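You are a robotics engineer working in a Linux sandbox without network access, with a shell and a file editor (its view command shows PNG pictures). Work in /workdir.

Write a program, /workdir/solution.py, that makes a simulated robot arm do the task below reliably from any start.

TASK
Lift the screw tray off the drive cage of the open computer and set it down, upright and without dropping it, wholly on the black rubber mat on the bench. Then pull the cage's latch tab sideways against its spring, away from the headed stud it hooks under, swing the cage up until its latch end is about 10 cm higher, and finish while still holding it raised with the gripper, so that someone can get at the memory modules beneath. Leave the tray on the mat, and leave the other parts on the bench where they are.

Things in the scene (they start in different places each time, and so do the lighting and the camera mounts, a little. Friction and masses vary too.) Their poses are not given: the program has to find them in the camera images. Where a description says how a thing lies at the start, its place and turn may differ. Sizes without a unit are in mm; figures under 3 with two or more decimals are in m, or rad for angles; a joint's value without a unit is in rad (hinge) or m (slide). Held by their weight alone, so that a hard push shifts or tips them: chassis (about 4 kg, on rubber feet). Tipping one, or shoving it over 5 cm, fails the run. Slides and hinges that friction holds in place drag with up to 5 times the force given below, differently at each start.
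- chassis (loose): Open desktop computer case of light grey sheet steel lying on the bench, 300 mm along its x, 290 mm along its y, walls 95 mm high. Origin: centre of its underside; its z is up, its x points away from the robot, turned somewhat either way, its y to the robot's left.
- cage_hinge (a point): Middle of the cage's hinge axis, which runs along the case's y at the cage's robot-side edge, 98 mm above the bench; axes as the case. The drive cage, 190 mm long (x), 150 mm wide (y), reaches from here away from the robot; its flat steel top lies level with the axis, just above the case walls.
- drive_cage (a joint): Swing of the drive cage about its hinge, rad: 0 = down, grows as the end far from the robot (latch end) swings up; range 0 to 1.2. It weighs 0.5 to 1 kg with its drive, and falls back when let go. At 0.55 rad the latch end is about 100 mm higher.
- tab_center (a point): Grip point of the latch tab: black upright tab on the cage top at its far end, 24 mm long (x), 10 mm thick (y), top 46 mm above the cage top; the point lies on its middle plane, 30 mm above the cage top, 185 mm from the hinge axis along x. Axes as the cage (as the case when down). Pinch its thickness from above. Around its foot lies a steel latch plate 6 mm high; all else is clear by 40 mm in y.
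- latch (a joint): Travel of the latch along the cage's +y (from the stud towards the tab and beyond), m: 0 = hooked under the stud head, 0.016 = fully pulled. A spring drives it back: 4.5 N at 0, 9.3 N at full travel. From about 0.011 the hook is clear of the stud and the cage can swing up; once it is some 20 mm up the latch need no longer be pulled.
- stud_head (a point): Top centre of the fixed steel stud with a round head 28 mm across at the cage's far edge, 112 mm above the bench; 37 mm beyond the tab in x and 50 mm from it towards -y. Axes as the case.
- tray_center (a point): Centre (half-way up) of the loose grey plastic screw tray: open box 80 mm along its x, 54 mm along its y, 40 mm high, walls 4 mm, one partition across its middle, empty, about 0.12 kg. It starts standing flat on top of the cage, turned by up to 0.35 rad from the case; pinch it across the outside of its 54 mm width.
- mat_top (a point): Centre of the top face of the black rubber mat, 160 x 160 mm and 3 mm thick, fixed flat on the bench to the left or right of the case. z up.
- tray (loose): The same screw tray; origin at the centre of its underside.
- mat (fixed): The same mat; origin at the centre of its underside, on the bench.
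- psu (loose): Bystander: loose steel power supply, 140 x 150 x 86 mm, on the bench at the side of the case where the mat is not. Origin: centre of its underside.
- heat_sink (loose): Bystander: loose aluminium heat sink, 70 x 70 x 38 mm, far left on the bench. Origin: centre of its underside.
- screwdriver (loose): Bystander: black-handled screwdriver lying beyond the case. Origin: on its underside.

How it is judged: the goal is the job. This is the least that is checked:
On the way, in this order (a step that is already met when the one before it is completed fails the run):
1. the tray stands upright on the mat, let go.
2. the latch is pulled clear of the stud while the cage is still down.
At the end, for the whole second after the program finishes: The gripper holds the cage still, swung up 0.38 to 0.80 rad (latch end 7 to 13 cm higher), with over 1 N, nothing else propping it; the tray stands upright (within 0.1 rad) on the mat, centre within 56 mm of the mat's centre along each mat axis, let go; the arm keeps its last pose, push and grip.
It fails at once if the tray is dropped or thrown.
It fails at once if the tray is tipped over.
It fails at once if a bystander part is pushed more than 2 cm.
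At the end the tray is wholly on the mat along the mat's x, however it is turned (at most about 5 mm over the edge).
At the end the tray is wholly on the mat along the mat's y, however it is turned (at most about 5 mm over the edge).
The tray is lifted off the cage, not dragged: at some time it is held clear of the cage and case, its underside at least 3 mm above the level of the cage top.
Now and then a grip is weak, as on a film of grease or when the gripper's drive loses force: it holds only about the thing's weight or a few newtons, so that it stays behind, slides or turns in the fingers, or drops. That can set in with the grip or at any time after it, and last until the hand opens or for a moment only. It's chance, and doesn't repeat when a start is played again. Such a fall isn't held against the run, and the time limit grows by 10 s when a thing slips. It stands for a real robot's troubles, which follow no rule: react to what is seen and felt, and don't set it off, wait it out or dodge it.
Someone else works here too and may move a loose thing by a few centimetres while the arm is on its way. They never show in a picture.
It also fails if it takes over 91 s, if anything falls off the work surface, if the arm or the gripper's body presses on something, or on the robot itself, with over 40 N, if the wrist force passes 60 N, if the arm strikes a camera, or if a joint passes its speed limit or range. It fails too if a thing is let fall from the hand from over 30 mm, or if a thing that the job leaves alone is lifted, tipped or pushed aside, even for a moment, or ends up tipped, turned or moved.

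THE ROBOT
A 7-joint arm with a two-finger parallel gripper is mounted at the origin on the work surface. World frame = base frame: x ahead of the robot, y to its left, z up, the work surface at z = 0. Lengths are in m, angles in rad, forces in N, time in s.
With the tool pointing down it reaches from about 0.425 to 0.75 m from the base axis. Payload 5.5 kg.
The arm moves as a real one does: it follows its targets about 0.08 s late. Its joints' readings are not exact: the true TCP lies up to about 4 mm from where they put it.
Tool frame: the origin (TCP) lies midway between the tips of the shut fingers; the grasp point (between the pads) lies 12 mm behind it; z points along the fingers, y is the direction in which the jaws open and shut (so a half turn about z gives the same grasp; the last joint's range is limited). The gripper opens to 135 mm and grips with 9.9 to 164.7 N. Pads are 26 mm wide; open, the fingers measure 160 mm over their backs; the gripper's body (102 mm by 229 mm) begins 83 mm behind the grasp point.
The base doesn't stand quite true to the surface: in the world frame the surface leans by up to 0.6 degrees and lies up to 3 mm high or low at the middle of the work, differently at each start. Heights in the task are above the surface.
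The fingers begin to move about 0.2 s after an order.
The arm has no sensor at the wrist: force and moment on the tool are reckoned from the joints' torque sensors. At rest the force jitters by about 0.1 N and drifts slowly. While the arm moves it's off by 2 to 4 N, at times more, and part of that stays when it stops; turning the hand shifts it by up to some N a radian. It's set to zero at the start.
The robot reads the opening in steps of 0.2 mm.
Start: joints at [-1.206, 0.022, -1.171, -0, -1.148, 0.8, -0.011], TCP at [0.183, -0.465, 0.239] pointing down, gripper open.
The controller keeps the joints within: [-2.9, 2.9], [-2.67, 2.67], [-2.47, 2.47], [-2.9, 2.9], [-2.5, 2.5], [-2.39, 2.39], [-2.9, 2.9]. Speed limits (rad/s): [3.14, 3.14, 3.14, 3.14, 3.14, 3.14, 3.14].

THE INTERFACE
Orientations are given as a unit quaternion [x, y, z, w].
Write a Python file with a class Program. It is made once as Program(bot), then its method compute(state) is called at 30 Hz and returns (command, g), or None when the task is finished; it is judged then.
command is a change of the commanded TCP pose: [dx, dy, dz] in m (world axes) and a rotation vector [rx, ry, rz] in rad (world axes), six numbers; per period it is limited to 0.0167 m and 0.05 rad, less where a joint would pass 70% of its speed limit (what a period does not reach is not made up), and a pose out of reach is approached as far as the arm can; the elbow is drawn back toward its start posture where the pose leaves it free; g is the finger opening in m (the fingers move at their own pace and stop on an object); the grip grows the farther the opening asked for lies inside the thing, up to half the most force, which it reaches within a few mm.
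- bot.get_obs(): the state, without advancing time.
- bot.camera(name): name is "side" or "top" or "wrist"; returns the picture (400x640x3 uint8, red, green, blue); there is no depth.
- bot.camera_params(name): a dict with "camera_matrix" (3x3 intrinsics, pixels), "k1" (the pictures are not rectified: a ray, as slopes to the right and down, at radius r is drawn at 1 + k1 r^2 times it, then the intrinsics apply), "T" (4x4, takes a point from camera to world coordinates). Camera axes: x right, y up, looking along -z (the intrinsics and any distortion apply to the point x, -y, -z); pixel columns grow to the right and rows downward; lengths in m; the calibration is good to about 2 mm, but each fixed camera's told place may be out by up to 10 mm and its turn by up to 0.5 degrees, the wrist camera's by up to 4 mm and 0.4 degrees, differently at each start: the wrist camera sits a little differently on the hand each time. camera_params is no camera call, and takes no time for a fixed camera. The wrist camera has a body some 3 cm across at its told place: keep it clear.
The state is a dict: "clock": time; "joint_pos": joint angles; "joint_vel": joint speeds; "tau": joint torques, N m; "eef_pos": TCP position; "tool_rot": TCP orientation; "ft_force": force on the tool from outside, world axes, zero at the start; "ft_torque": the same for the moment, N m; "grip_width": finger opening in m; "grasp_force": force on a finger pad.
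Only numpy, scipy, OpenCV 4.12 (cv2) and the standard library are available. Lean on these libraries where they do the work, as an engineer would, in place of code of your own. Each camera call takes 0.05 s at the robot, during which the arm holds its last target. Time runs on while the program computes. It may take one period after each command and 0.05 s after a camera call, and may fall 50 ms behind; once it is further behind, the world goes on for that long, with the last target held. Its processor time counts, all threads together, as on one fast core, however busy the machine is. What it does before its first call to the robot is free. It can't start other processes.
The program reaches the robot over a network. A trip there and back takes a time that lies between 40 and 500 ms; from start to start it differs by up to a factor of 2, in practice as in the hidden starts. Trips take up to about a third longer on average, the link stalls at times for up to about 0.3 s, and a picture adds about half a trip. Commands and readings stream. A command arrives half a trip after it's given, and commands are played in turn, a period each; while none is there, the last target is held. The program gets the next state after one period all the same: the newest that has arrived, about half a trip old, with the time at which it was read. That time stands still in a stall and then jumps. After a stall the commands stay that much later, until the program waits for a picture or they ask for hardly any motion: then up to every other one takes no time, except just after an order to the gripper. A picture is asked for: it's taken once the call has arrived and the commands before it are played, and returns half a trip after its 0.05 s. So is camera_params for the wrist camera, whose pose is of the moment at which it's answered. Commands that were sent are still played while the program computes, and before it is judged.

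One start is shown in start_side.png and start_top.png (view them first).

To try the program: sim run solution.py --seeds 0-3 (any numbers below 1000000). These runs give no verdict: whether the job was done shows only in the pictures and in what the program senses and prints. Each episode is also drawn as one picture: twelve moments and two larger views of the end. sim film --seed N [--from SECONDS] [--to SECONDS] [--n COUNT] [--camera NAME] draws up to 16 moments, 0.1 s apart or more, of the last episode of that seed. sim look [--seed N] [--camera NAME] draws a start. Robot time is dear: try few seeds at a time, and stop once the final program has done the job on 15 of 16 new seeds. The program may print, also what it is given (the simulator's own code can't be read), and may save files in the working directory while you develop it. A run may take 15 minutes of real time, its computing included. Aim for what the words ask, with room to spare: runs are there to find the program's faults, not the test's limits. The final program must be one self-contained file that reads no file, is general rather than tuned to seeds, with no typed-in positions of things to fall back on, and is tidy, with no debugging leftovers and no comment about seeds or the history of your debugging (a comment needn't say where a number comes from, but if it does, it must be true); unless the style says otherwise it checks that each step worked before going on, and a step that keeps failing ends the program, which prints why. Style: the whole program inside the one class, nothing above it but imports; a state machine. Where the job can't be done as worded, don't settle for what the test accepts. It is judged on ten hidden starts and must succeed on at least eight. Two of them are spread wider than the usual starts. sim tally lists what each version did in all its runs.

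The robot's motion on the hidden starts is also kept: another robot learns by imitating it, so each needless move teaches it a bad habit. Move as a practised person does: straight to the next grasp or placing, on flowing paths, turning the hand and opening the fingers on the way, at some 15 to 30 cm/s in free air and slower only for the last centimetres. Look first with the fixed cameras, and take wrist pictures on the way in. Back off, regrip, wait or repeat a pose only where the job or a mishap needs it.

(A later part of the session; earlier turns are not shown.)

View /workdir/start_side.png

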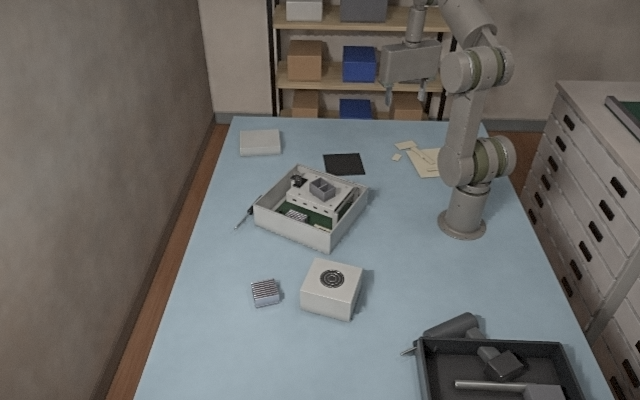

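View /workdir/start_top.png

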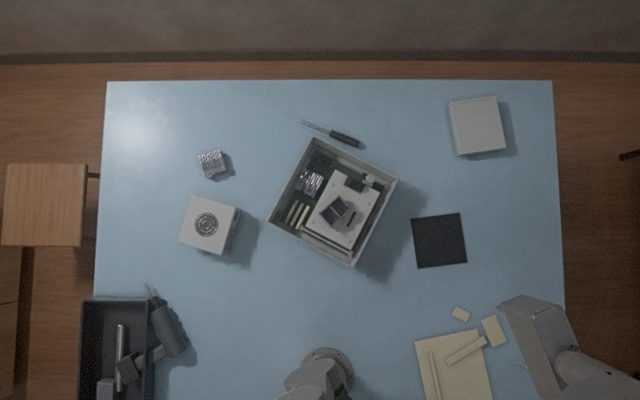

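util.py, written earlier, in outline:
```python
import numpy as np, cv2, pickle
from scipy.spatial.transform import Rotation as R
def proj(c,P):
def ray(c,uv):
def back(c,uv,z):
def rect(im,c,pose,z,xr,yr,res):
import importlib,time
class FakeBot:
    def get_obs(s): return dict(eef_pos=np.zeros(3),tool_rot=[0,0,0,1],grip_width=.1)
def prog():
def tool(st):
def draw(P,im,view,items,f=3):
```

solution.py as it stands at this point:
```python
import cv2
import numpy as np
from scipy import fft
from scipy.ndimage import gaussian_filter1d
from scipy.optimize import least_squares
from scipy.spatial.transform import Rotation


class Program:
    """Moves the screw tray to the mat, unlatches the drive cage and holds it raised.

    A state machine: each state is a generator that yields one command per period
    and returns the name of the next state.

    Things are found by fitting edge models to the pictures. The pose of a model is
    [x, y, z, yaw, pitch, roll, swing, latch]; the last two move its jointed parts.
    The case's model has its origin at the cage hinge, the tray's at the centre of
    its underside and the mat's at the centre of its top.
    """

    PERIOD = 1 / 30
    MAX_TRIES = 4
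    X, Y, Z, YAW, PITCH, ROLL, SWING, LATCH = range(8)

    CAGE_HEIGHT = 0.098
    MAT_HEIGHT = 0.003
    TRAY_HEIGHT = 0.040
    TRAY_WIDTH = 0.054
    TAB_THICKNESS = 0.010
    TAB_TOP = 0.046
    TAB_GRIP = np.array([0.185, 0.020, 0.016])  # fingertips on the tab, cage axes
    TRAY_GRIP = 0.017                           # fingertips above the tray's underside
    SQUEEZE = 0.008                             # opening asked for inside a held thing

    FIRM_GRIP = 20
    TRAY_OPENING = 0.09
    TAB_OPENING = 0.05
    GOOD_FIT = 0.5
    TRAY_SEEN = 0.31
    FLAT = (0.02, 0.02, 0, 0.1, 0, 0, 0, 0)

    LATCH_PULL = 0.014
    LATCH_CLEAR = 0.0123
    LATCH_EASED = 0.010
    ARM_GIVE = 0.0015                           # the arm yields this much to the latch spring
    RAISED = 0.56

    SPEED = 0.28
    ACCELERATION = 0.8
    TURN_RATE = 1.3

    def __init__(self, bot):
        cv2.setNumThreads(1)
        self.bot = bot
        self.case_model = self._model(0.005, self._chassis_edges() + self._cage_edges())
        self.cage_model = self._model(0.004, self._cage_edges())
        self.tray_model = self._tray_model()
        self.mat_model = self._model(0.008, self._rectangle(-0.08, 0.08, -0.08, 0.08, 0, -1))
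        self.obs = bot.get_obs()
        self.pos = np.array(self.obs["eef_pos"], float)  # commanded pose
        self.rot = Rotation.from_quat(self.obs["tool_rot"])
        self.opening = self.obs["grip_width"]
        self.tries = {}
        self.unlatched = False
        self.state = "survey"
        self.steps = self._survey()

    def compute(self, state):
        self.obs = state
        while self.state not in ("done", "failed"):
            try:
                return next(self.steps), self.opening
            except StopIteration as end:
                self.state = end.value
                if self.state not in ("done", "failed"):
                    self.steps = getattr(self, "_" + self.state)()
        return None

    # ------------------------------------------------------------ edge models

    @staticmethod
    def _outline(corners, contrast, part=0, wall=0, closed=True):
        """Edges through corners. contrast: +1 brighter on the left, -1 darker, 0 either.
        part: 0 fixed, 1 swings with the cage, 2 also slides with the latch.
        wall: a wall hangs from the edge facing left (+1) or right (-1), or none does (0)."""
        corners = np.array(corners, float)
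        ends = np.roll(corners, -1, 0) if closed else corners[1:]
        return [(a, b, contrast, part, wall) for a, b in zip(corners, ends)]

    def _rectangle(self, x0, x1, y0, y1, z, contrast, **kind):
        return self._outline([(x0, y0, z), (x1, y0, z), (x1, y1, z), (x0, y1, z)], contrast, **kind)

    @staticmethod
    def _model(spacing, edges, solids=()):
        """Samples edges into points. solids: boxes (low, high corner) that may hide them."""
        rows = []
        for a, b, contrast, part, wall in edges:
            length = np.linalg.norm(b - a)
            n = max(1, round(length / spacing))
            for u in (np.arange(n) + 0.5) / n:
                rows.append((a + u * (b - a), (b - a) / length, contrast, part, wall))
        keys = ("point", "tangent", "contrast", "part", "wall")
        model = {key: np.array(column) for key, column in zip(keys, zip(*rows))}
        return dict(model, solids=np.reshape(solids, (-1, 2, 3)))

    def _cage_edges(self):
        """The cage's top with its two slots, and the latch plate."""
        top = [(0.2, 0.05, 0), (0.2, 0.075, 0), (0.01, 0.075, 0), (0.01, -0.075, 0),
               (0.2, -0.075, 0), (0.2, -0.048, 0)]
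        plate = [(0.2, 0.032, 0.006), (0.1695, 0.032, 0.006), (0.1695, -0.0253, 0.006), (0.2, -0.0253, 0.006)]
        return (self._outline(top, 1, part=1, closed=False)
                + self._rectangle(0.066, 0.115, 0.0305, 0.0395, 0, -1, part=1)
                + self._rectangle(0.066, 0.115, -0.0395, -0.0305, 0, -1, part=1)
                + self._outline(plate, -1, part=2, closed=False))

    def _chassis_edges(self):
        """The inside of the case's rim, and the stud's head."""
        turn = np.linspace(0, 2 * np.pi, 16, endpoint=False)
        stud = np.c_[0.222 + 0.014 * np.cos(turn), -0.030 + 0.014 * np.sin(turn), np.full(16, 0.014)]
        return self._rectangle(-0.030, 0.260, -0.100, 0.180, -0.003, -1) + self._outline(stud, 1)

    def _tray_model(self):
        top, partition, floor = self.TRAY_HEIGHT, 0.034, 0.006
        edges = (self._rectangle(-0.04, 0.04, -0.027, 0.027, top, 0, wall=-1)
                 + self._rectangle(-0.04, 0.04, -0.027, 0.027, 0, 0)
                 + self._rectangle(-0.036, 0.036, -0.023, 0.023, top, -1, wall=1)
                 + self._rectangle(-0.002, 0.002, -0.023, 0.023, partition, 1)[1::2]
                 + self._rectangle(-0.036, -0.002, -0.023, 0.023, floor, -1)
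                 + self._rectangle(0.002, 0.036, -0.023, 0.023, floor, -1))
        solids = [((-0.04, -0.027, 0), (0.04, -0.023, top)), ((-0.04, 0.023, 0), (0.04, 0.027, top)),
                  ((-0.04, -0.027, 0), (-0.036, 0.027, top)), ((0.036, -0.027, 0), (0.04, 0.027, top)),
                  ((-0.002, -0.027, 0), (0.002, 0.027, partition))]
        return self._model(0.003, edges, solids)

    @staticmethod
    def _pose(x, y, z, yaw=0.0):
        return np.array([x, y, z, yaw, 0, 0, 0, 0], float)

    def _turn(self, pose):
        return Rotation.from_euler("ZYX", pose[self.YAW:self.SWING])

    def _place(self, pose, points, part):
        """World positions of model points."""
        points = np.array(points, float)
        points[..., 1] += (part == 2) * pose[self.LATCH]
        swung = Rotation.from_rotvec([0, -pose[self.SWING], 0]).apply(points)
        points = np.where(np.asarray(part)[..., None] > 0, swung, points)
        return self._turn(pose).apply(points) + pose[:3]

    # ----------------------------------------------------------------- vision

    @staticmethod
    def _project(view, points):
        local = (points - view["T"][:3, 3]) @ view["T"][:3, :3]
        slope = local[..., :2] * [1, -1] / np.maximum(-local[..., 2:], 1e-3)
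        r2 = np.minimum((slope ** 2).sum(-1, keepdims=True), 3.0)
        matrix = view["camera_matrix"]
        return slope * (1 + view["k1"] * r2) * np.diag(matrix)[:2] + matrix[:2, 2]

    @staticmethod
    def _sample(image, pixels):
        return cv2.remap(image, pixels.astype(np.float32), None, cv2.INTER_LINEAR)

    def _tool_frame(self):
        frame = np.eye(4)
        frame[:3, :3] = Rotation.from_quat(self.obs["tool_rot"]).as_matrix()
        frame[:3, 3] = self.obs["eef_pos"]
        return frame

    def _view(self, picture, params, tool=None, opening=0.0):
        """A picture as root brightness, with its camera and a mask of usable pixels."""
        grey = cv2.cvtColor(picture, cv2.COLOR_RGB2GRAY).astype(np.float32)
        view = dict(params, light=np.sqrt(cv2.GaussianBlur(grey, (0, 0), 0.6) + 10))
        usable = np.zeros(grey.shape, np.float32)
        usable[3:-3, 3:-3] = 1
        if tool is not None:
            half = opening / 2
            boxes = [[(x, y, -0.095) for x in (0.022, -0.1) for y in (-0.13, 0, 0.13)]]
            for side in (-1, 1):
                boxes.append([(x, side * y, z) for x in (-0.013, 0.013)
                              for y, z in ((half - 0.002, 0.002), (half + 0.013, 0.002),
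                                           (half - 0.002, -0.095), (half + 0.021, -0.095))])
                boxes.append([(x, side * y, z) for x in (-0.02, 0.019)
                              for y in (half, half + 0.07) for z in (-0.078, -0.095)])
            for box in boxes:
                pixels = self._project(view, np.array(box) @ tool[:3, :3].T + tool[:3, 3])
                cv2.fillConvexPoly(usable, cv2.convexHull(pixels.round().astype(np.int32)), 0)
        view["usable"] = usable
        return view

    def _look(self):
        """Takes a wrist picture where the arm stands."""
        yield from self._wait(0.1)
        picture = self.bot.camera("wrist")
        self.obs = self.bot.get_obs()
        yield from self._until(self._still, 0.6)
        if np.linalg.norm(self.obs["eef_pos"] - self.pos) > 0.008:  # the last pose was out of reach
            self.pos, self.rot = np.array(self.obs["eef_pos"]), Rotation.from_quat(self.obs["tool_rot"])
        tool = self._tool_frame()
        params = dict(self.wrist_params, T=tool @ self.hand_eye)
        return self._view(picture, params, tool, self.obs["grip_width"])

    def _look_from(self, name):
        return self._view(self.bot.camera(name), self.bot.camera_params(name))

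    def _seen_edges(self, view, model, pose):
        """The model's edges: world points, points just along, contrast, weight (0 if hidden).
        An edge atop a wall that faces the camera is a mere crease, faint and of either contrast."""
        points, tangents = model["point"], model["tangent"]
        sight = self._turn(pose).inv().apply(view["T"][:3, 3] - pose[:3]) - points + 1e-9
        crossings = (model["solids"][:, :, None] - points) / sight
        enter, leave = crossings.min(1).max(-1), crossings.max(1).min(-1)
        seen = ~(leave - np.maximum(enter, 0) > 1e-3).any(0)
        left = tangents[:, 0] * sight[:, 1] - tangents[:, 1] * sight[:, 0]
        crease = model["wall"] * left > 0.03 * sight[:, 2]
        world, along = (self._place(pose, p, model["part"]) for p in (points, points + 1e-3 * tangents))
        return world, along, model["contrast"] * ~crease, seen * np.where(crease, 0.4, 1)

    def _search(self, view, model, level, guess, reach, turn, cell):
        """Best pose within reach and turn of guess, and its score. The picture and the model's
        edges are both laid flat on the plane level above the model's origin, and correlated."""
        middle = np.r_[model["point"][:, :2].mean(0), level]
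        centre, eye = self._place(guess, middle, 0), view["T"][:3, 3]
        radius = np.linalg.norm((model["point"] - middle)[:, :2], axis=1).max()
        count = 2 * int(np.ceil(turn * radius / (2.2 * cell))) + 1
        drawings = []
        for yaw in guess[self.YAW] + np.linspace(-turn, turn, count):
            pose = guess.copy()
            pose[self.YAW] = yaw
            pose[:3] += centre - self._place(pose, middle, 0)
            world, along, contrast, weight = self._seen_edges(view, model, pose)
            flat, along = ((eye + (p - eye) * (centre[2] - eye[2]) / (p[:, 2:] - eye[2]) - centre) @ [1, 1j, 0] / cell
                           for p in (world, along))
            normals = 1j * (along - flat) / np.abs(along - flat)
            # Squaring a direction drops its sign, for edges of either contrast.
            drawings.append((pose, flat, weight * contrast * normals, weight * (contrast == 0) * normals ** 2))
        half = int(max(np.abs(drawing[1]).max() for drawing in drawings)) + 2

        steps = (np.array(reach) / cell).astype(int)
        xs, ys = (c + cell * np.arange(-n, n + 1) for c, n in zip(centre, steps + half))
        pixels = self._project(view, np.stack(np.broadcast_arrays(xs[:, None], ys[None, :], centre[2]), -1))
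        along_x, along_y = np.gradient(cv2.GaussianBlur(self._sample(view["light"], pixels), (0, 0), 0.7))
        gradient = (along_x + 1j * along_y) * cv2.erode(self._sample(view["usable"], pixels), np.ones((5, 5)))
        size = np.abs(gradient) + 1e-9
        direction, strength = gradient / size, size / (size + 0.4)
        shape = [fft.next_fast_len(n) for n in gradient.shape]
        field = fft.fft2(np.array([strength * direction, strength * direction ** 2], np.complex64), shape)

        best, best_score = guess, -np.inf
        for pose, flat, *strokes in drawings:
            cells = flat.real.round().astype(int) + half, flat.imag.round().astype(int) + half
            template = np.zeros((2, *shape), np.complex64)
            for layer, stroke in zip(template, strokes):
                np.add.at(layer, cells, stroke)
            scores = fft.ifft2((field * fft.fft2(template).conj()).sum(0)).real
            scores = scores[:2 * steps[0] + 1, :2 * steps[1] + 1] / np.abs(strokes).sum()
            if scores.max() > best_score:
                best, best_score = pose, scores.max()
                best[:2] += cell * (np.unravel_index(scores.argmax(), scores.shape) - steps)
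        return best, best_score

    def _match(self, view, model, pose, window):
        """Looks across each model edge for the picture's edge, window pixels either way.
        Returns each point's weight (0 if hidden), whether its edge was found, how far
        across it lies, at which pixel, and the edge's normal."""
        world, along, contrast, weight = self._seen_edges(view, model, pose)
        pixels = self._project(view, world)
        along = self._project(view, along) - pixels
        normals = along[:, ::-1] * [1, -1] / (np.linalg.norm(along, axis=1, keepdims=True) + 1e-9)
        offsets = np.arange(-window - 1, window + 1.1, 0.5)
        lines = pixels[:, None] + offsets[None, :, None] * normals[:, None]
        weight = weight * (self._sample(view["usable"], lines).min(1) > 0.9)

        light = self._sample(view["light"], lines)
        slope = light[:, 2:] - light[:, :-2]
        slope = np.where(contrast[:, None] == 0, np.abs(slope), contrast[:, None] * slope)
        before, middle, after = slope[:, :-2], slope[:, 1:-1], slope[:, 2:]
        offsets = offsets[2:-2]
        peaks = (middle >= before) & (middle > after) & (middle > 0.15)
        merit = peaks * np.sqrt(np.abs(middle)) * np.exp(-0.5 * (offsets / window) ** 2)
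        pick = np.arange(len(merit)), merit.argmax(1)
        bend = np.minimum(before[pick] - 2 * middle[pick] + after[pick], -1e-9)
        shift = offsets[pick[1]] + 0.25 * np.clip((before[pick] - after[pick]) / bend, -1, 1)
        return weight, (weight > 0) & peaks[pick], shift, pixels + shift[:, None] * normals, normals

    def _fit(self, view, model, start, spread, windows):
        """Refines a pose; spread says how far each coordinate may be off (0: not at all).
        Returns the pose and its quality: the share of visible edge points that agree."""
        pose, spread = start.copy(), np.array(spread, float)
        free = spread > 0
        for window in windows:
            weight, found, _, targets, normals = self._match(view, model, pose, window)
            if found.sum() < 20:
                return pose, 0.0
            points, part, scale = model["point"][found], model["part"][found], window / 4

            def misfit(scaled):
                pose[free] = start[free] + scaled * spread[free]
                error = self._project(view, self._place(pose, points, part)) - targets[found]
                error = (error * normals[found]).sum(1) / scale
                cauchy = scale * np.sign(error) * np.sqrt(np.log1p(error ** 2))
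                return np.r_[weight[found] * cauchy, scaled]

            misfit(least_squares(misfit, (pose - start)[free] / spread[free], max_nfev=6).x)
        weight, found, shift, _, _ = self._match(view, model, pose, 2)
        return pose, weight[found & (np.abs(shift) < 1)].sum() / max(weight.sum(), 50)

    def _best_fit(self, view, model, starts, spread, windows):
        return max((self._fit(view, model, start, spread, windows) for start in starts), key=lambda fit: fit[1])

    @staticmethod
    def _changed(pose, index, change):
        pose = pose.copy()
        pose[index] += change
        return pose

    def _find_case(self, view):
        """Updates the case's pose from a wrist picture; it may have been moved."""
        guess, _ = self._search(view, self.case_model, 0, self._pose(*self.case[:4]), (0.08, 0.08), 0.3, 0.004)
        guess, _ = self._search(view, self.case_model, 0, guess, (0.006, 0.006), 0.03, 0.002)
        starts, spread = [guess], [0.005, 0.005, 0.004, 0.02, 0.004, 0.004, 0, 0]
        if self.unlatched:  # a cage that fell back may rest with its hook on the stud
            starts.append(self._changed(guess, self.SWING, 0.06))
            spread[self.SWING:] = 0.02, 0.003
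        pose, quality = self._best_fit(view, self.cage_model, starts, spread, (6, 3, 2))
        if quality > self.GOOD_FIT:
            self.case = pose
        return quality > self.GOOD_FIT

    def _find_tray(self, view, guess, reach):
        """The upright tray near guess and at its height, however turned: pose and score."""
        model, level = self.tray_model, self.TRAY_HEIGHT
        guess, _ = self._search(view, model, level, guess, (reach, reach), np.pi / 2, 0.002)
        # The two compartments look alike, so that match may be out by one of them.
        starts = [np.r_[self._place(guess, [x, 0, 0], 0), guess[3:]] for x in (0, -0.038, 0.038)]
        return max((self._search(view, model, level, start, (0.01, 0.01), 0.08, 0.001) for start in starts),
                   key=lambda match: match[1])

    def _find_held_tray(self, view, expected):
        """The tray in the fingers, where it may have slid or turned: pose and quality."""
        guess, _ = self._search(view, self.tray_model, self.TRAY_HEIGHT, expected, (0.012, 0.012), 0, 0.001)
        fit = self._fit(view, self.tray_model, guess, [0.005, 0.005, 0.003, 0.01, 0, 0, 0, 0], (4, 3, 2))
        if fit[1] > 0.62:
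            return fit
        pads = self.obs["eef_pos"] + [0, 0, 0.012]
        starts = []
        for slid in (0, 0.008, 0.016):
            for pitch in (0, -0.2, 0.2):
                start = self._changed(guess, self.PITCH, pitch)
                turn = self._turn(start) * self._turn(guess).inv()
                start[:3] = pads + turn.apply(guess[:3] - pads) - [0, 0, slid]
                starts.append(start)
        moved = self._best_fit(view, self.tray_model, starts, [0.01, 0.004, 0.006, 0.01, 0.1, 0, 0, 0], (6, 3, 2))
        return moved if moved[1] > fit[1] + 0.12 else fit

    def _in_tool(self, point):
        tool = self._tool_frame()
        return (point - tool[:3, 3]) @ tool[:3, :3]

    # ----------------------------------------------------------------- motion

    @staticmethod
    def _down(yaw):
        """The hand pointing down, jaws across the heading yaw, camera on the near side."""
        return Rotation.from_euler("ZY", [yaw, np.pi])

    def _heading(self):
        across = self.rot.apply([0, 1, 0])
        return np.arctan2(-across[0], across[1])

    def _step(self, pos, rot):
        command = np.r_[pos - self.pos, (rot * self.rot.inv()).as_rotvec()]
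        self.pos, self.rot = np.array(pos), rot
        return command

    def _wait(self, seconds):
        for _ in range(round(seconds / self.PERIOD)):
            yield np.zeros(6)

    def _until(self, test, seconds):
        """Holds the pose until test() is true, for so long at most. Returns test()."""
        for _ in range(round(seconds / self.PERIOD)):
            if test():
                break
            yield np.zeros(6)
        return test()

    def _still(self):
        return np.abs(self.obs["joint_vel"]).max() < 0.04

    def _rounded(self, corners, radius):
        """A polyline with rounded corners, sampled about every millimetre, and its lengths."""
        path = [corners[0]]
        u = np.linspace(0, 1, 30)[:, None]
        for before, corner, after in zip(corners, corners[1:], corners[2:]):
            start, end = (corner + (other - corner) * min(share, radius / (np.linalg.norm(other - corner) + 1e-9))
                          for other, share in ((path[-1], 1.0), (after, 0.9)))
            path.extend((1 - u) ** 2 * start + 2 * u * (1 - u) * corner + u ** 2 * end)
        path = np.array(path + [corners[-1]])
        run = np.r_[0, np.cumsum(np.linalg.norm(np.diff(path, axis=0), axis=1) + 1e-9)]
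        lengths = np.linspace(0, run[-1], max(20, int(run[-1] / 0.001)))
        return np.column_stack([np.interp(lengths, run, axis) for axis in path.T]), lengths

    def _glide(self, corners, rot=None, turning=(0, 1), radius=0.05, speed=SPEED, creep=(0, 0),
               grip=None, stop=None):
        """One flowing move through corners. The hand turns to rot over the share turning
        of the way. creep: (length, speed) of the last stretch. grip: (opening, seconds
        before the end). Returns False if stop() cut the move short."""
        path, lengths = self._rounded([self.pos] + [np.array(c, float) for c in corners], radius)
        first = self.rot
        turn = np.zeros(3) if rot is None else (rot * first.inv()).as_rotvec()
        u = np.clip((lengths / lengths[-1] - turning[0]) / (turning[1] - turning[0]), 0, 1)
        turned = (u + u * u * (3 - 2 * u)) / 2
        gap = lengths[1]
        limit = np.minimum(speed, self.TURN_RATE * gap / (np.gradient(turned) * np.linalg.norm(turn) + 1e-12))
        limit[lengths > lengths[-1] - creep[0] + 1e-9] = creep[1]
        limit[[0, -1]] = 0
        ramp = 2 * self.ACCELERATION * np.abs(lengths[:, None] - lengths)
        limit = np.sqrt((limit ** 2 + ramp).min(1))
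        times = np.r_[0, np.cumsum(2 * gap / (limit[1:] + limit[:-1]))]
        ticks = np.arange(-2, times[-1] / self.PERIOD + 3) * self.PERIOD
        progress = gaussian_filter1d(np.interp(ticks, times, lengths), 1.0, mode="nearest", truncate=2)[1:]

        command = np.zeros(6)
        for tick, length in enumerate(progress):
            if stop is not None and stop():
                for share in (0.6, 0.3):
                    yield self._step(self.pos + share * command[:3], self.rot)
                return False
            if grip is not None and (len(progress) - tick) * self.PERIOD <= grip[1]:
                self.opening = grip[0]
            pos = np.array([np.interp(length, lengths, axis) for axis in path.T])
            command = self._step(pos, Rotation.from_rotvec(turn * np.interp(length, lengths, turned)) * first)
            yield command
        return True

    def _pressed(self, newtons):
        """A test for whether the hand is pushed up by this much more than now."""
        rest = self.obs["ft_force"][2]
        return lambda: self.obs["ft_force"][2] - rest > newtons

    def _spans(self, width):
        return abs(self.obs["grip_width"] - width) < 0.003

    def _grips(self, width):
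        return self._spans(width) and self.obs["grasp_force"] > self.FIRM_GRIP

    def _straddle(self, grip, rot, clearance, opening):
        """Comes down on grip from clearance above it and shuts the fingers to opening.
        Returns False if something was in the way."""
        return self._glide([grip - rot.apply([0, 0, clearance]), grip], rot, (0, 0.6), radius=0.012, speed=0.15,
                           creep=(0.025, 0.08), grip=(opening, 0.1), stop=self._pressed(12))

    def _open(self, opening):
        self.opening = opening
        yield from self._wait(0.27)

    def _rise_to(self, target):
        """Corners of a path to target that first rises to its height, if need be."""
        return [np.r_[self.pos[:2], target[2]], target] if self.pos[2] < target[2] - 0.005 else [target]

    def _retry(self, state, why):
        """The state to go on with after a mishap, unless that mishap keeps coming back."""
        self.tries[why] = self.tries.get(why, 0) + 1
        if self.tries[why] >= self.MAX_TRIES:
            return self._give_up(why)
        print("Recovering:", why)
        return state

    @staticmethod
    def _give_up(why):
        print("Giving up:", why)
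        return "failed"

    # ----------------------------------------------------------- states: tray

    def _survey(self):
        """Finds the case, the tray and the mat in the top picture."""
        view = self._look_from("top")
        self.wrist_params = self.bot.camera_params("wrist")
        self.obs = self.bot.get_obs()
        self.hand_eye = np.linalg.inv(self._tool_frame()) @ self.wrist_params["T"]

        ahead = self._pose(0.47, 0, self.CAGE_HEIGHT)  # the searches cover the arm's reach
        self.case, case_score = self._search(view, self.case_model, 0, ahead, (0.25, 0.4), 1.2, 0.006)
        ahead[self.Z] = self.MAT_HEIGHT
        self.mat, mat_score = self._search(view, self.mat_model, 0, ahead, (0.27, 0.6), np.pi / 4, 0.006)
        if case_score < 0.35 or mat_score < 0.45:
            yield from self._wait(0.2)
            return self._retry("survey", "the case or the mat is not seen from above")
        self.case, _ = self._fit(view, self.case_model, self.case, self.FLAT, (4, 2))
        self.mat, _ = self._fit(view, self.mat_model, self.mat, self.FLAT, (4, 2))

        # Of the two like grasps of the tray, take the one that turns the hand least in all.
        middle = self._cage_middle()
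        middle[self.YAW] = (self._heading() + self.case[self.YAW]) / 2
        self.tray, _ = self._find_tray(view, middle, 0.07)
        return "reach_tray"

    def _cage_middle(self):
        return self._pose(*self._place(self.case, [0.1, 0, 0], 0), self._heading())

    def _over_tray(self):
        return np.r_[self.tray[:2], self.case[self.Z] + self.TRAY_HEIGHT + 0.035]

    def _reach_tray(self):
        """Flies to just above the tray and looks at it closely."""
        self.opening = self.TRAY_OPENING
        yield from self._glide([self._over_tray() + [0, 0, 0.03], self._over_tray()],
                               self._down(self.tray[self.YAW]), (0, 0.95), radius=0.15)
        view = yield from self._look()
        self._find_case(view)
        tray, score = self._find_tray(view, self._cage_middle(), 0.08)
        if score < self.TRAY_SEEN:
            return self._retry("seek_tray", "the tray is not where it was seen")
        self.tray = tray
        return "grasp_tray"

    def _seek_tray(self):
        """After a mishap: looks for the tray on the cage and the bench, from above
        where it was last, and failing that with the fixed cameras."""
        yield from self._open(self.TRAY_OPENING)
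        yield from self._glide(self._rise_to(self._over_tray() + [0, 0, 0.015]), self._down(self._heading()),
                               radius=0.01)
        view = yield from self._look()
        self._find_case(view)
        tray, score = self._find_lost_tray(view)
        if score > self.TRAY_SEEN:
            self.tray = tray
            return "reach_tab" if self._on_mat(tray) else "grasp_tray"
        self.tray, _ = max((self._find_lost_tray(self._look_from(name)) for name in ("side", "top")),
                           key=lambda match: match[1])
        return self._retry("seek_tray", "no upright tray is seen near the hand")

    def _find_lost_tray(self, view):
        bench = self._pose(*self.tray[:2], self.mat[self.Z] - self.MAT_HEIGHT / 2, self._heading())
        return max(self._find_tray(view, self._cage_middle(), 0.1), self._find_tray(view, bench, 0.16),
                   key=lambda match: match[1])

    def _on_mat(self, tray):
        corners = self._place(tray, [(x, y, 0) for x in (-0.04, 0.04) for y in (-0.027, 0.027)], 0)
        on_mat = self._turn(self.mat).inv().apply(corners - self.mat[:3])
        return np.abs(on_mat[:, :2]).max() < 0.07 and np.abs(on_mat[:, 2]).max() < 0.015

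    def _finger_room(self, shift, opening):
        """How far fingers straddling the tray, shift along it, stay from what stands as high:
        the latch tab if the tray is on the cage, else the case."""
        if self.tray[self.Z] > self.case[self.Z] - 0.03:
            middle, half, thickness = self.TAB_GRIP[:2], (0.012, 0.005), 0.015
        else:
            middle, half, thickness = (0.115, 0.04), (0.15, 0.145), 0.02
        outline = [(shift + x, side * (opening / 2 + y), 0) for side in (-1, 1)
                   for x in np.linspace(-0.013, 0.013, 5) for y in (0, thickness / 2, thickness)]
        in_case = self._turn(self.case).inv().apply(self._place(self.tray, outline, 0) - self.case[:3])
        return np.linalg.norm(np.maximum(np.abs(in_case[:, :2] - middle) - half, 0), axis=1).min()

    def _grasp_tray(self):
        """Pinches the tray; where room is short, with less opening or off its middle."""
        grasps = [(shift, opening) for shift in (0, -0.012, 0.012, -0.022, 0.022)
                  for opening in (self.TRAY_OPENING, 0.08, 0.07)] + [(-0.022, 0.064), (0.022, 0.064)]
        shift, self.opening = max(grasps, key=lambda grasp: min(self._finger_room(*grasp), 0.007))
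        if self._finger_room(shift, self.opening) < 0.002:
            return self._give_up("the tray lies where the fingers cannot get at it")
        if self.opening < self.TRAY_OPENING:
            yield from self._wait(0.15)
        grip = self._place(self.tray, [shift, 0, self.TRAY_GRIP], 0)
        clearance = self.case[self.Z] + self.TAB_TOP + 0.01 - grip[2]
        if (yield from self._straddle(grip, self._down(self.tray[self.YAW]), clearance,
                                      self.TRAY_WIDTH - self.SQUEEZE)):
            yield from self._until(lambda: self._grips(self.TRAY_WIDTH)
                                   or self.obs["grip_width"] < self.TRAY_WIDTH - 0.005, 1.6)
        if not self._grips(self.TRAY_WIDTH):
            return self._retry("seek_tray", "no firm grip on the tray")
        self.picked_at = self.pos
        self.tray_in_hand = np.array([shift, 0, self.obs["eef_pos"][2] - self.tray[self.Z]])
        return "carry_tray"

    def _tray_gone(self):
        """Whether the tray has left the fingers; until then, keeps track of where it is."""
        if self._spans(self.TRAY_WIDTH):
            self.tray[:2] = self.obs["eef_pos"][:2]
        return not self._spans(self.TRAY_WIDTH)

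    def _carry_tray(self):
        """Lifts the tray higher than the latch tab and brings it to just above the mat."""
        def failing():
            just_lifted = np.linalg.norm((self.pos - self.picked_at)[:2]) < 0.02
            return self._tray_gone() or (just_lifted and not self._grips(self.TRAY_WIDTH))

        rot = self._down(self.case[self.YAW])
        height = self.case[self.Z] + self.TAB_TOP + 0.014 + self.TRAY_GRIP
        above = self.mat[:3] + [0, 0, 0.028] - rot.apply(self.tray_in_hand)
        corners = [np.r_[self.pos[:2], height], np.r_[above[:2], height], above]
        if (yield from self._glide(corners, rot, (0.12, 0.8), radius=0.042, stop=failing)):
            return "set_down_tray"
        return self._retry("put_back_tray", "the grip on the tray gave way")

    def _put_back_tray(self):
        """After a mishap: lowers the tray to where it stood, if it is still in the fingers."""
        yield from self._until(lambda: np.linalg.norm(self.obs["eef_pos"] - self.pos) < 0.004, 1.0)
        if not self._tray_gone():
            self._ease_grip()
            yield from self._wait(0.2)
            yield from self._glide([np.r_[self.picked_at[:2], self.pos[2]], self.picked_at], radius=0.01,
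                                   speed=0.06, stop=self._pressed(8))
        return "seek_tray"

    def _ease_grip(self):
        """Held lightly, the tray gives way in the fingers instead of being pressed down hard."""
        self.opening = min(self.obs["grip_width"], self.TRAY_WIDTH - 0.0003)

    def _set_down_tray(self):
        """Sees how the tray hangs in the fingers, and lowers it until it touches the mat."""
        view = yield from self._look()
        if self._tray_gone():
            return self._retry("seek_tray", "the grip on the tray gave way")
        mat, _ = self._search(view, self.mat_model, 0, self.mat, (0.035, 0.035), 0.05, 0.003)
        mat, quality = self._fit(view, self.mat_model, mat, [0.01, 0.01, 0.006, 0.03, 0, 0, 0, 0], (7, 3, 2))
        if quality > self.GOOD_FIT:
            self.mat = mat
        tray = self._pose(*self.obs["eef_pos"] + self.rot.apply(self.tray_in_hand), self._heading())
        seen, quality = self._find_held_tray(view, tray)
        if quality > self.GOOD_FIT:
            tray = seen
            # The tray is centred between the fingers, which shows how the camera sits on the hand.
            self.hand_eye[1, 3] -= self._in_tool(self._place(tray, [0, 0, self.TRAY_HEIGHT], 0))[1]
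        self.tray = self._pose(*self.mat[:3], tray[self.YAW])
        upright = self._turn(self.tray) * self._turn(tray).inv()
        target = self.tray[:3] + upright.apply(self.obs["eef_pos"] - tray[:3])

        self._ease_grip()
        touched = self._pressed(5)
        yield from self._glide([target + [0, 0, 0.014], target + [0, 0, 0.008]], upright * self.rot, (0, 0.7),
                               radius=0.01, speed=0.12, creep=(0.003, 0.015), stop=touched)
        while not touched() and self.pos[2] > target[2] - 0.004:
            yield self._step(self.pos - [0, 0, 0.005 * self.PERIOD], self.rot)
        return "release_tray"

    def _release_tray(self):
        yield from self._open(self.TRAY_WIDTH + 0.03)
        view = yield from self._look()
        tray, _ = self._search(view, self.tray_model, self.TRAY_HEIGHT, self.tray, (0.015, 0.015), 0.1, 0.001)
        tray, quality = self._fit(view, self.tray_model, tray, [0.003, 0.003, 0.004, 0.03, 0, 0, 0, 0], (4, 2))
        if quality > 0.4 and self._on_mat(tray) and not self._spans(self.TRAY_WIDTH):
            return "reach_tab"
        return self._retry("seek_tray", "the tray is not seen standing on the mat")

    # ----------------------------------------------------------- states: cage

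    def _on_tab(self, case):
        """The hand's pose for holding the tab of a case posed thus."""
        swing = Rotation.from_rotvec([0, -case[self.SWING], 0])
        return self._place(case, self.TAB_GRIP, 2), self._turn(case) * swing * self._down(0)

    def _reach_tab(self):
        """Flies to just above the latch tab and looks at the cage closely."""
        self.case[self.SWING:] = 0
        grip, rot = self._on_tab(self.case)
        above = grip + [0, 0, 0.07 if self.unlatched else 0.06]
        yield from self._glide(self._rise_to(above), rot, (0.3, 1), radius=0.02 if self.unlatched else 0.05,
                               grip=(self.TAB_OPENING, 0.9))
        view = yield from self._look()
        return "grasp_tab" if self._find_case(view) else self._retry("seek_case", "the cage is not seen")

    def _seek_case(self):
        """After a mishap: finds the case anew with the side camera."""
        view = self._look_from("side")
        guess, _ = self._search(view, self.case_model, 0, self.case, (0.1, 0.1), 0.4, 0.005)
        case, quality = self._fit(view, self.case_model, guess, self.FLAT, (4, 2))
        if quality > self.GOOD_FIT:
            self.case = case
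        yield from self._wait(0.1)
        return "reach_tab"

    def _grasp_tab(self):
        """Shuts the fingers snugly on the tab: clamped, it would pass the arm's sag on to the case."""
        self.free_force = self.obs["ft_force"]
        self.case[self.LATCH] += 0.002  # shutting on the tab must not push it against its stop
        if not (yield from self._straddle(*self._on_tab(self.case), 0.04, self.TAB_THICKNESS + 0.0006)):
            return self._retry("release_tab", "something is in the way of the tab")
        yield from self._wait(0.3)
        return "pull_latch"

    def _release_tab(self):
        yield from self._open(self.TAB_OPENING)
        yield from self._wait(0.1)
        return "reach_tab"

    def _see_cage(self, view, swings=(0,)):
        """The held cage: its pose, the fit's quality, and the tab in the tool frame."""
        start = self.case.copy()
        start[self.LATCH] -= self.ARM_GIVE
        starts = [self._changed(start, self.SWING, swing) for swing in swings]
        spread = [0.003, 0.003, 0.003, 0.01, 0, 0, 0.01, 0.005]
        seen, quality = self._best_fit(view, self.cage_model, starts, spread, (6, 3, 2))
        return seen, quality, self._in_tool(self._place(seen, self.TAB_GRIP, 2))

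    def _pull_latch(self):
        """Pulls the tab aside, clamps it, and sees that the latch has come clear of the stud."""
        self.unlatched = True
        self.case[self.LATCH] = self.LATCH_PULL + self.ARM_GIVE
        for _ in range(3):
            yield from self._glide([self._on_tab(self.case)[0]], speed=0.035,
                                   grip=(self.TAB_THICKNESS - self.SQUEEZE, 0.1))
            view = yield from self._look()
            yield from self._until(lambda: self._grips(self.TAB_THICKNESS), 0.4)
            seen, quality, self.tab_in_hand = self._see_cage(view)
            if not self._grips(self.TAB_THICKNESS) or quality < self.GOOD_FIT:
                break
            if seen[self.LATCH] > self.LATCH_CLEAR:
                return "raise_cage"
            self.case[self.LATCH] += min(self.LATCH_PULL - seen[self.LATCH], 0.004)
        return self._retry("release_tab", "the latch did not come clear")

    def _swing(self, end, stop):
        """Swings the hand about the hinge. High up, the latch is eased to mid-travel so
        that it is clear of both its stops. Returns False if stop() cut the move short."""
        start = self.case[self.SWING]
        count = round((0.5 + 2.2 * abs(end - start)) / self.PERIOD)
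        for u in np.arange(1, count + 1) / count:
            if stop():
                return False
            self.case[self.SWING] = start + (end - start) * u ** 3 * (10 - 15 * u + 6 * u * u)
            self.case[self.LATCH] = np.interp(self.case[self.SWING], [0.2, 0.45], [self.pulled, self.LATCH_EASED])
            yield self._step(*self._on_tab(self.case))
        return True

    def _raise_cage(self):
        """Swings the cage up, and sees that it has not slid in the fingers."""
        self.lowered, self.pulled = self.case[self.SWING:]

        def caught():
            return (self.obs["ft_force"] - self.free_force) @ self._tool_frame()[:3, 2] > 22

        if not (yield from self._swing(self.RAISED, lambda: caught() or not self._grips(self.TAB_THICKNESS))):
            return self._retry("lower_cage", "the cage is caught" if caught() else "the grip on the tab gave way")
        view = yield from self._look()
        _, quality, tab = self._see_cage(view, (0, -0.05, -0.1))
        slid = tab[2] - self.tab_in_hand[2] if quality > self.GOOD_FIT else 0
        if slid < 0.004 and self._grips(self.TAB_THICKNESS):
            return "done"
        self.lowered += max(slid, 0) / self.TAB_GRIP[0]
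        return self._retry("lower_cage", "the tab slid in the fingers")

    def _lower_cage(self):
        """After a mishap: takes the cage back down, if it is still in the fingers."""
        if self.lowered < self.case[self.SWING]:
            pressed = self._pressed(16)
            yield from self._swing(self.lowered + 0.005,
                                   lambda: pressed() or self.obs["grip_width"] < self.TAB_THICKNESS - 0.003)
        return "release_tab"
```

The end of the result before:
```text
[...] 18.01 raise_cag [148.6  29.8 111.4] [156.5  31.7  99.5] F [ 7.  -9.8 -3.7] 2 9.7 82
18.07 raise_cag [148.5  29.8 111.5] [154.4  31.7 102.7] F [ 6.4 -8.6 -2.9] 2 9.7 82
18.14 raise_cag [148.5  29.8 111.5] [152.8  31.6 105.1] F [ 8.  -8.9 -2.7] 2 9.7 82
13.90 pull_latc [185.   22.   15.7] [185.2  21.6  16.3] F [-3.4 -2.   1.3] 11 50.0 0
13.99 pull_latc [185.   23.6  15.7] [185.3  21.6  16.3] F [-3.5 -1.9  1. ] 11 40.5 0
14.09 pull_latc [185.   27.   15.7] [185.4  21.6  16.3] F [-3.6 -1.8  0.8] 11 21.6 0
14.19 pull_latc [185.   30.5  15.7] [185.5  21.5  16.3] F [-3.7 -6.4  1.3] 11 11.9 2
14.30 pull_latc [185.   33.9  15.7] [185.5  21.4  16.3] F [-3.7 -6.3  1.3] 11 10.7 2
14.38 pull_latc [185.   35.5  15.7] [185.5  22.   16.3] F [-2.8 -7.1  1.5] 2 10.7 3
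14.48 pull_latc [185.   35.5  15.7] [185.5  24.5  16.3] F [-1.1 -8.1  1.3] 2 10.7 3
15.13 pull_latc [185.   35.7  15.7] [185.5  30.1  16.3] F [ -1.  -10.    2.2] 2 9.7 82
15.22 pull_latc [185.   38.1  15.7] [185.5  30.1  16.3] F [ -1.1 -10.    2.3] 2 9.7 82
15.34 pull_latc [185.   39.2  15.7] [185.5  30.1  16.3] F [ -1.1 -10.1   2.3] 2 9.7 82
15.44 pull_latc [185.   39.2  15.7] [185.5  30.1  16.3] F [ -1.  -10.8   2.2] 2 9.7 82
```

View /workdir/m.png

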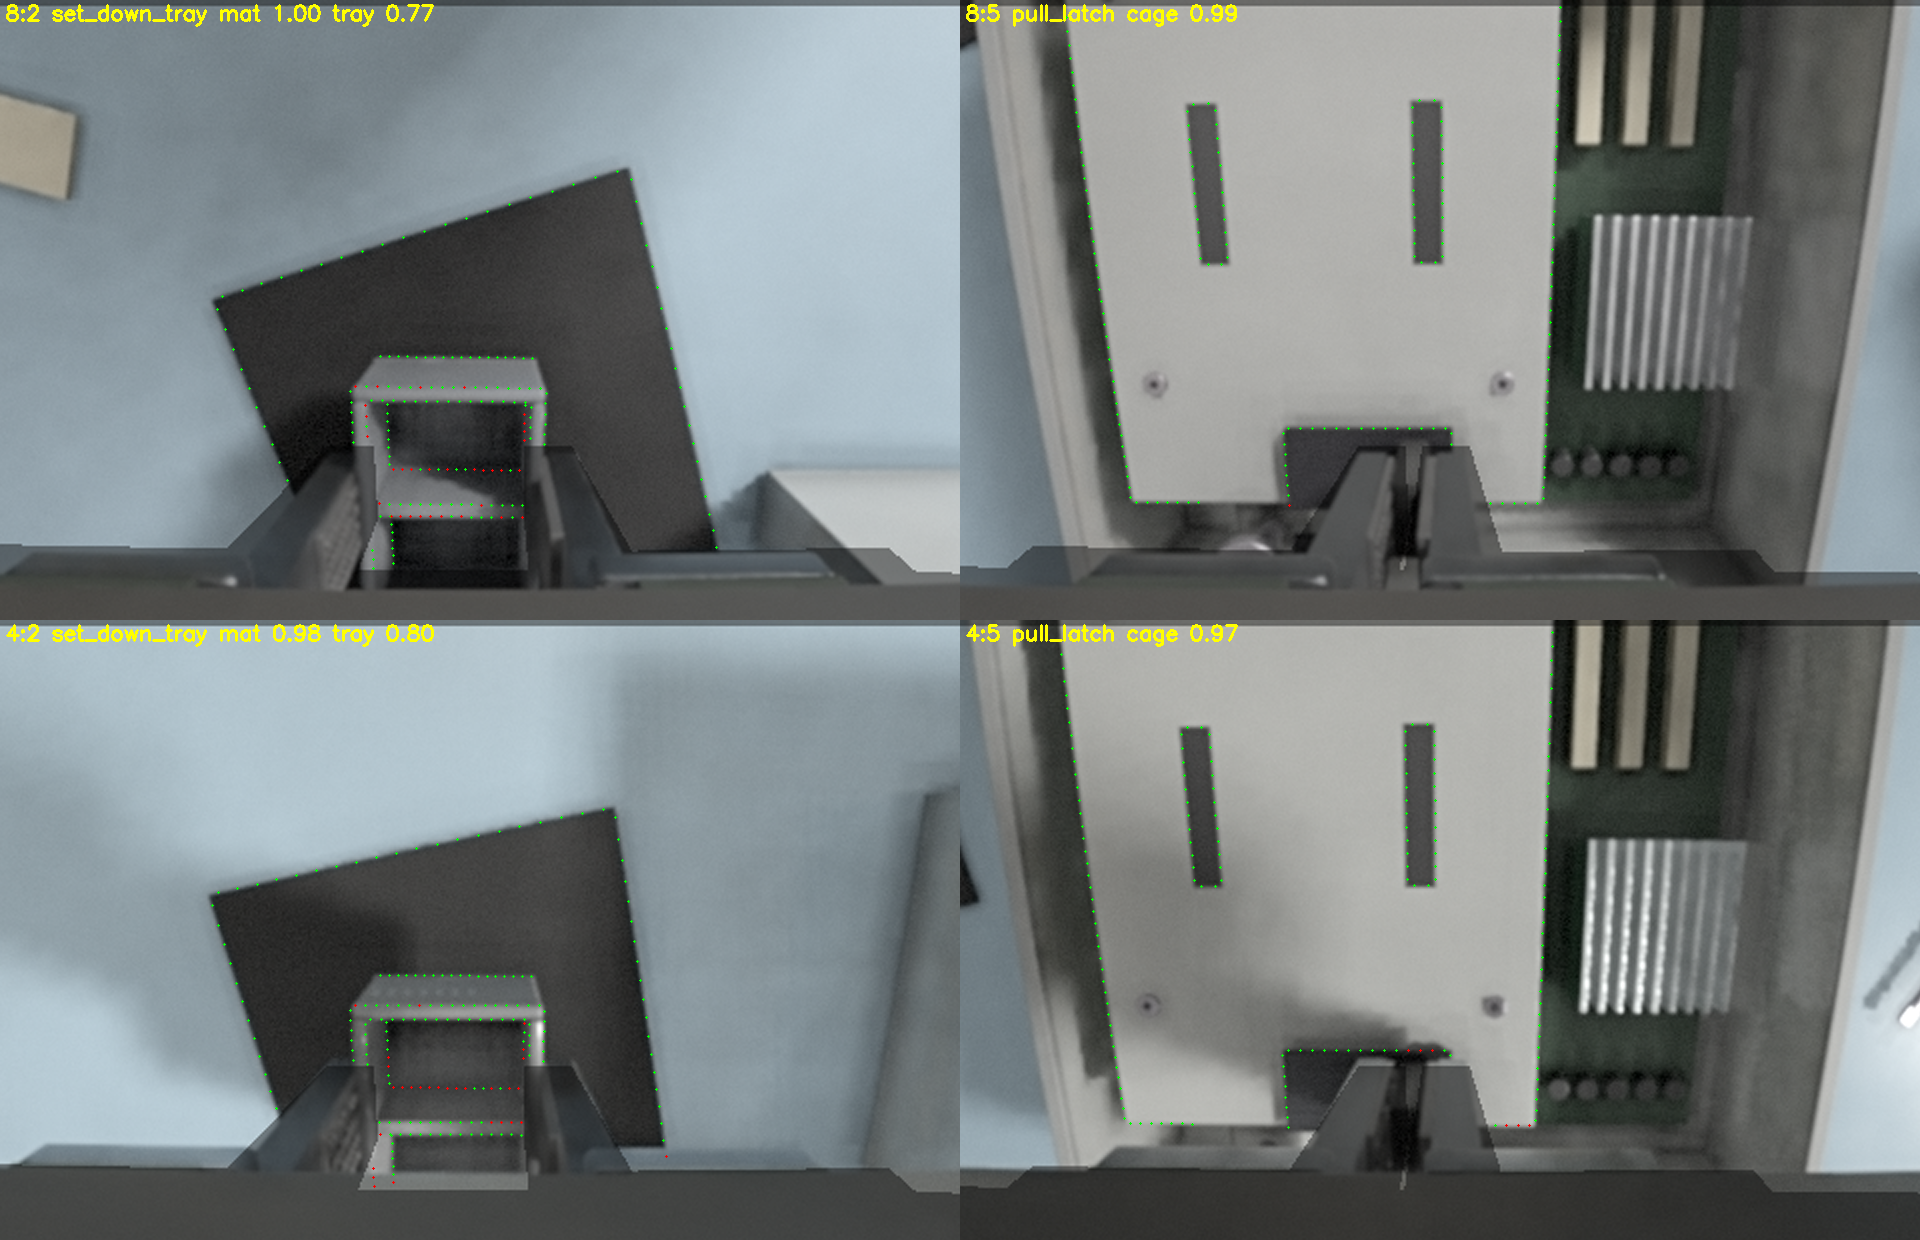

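```bash
cd /workdir; python3 - <<'E'
s=open('solution.py').read()
def rep(a,b,n=1):
    global s
    assert a in s,a
    s=s.replace(a,b,n)
rep('''    def _rounded(self, corners, radius):''','''    @staticmethod
    def _rounded(corners, radii):''')
rep('''        for before, corner, after in zip(corners, corners[1:], corners[2:]):''','''        for corner, after, radius in zip(corners[1:], corners[2:], radii):''')
rep('''turning=(0, 1), radius=0.05,''','''turning=(0, 1), radii=(0.012,),''')
rep('''for c in corners], radius)''','''for c in corners], radii)''')
rep('''(0, 0.6), radius=0.012, speed''','''(0, 0.6), speed''')
rep("radius=0.15)","radii=[0.15])")
rep('''self._down(self._heading()),
                               radius=0.01)''','''self._down(self._heading()))''')
rep("radius=0.042, stop","radii=(0.042, 0.09), stop")
rep('''self.picked_at], radius=0.01,
''','''self.picked_at],
''')
rep("radius=0.02 if self.unlatched else 0.05,","radii=[0.02 if self.unlatched else 0.11],")
rep('''        above = self.mat[:3] + [0, 0, 0.028] - rot''','''        self.mat[self.Z] = self.case[self.Z] - self.CAGE_HEIGHT + self.MAT_HEIGHT
        above = self.mat[:3] + [0, 0, 0.034] - rot''')
rep('''            self.mat = mat
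''','''            self.mat = self._changed(mat, self.Z, self.MAT_SEEN_LOW)
''')
rep('''mat, _ = self._search(view, self.mat_model, 0, self.mat, (0.035''','''mat = self._changed(self.mat, self.Z, -self.MAT_SEEN_LOW)
        mat, _ = self._search(view, self.mat_model, 0, mat, (0.035''')
rep('''        touched = self._pressed(5)
        yield from self._glide([target + [0, 0, 0.014], target + [0, 0, 0.008]], upright * self.rot, (0, 0.7),
                               radius=0.01, speed=0.12, creep=(0.003, 0.015), stop=touched)
        while not touched() and self.pos[2] > target[2] - 0.004:
            yield self._step(self.pos - [0, 0, 0.005 * self.PERIOD], self.rot)
''','''        touched = self._pressed(5)
        yield from self._glide([target + [0, 0, 0.012], target], upright * self.rot, (0, 0.7),
                               speed=0.12, creep=(0.005, 0.02), stop=touched)
        while not touched() and self.pos[2] > target[2] - 0.008:
            yield self._step(self.pos - [0, 0, 0.004 * self.PERIOD], self.rot)
''')
rep("    MAT_HEIGHT = 0.003\n","    MAT_HEIGHT = 0.003\n    MAT_SEEN_LOW = 0.005\n")
rep("LATCH_PULL = 0.014","LATCH_PULL = 0.0145");rep("ARM_GIVE = 0.0015","ARM_GIVE = 0.0025");rep("LATCH_CLEAR = 0.0123","LATCH_CLEAR = 0.0122")
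rep('''LATCH_CLEAR:
                return''','''LATCH_CLEAR:
                self.lowered, self.pulled = self.case[self.SWING:]
                return''')
a=s.index("    def _raise_cage")
s=s[:a]+'''    def _tab_slid(self, view):
        """How far the tab has slid out of the fingers since it was pulled; 0 if that is not seen."""
        _, quality, tab = self._see_cage(view, (0, -0.04, -0.08, -0.12))
        return max(tab[2] - self.tab_in_hand[2], 0) if quality > self.GOOD_FIT else 0

    def _raise_cage(self):
        """Swings the cage up, and sees that it is still firmly held."""
        def caught():
            return (self.obs["ft_force"] - self.free_force) @ self._tool_frame()[:3, 2] > 22

        if not (yield from self._swing(self.RAISED, lambda: caught() or not self._grips(self.TAB_THICKNESS))):
            return self._retry("lower_cage", "the cage is caught" if caught() else "the grip on the tab gave way")
        view = yield from self._look()
        if self._tab_slid(view) > 0.005 or not self._grips(self.TAB_THICKNESS):
            return self._retry("lower_cage", "the grip on the tab gave way")
        return "done"

    def _lower_cage(self):
        """After a mishap: takes the cage back down, if it is still in the fingers. It looks
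        again while the fingertips are still above where a fallen cage's tab would be."""
        for floor in (0.24, 0):
            view = yield from self._look()
            if not self._spans(self.TAB_THICKNESS):
                break
            end = max(floor, self.lowered + self._tab_slid(view) / self.TAB_GRIP[0])
            if not floor:
                self.opening = self.TAB_THICKNESS - 0.0006  # the tab can give way when the cage lands
            if end < self.case[self.SWING]:
                yield from self._swing(end, lambda: not self._spans(self.TAB_THICKNESS))
        return "release_tab"
'''
open('solution.py','w').write(s)
E
cat > t5.py <<'E'
from util import *
P=prog()
for n in (4,5,6,7,8):
  D=load(n);S=[v[4] for v in D['views']]
  def V(i):
    im,p,t,o,st=D['views'][i];P.obs=dict(eef_pos=t[:3,3],tool_rot=R.from_matrix(t[:3,:3]).as_quat());return P._view(im,p,t,o)
  i=S.index('set_down_tray');v=V(i);tr=[f for f in D['fits'] if f[0]==i and f[1]=='tray'][0][3];o=[]
  for dz in (.003,.006,.01,.015,.02):
    e=tr.copy();e[2]+=dz;t=time.time();a,q=P._find_held_tray(v,e);o.append(f'{(a[2]-tr[2])*1e3:.1f}/{a[4]:.2f}/q{q:.2f}')
  print(n,o,round(time.time()-t,2))
  i=len(S)-2;v=V(i);P.case=[f for f in D['fits'] if f[0]==i][0][2].copy();P.case[7]+=P.ARM_GIVE;_,_,P.tab_in_hand=P._see_cage(v)
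  v=V(i+1);c=[f for f in D['fits'] if f[0]==i+1][0][2];o=[]
  for d in (0,.02,.04,.06,.1,.13):
    P.case=c.copy();P.case[6]+=d;P.case[7]+=P.ARM_GIVE;_,q,t=P._see_cage(v,(0,-.04,-.08,-.12));o.append(f'{(t[2]-P.tab_in_hand[2])*1e3:.1f}/q{q:.2f}')
  print('   ',o)
E
python3 t5.py
```

```text
4 ['0.6/0.00/q0.77', '0.7/0.00/q0.77', '1.2/0.00/q0.73', '1.8/0.00/q0.69', '0.3/0.01/q0.76'] 0.63
    ['-0.0/q0.72', '-1.0/q0.73', '-1.7/q0.73', '-1.0/q0.73', '-1.0/q0.73', '-0.6/q0.73']
5 ['0.3/0.00/q0.80', '0.5/0.00/q0.80', '1.0/0.00/q0.81', '2.0/0.00/q0.77', '0.8/-0.01/q0.81'] 0.63
    ['0.7/q0.88', '1.1/q0.88', '0.7/q0.88', '1.1/q0.88', '1.1/q0.88', '0.1/q0.72']
6 ['0.8/0.00/q0.66', '1.2/0.00/q0.69', '1.5/0.00/q0.73', '13.1/0.00/q0.65', '15.8/0.00/q0.55'] 0.47
    ['-0.3/q0.83', '0.1/q0.85', '-0.3/q0.83', '0.1/q0.85', '0.1/q0.85', '-0.6/q0.84']
7 ['0.9/0.00/q0.81', '1.4/0.00/q0.84', '4.0/0.00/q0.68', '5.2/0.00/q0.70', '1.5/-0.00/q0.83'] 0.55
    ['1.8/q0.91', '1.4/q0.92', '1.8/q0.91', '1.4/q0.92', '1.4/q0.92', '0.6/q0.83']
8 ['0.5/0.00/q0.80', '0.8/0.00/q0.80', '1.6/0.00/q0.80', '2.6/0.00/q0.74', '-0.6/0.01/q0.78'] 0.65
    ['0.7/q0.98', '1.0/q0.98', '0.7/q0.98', '1.0/q0.98', '1.0/q0.98', '0.6/q0.98']
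```

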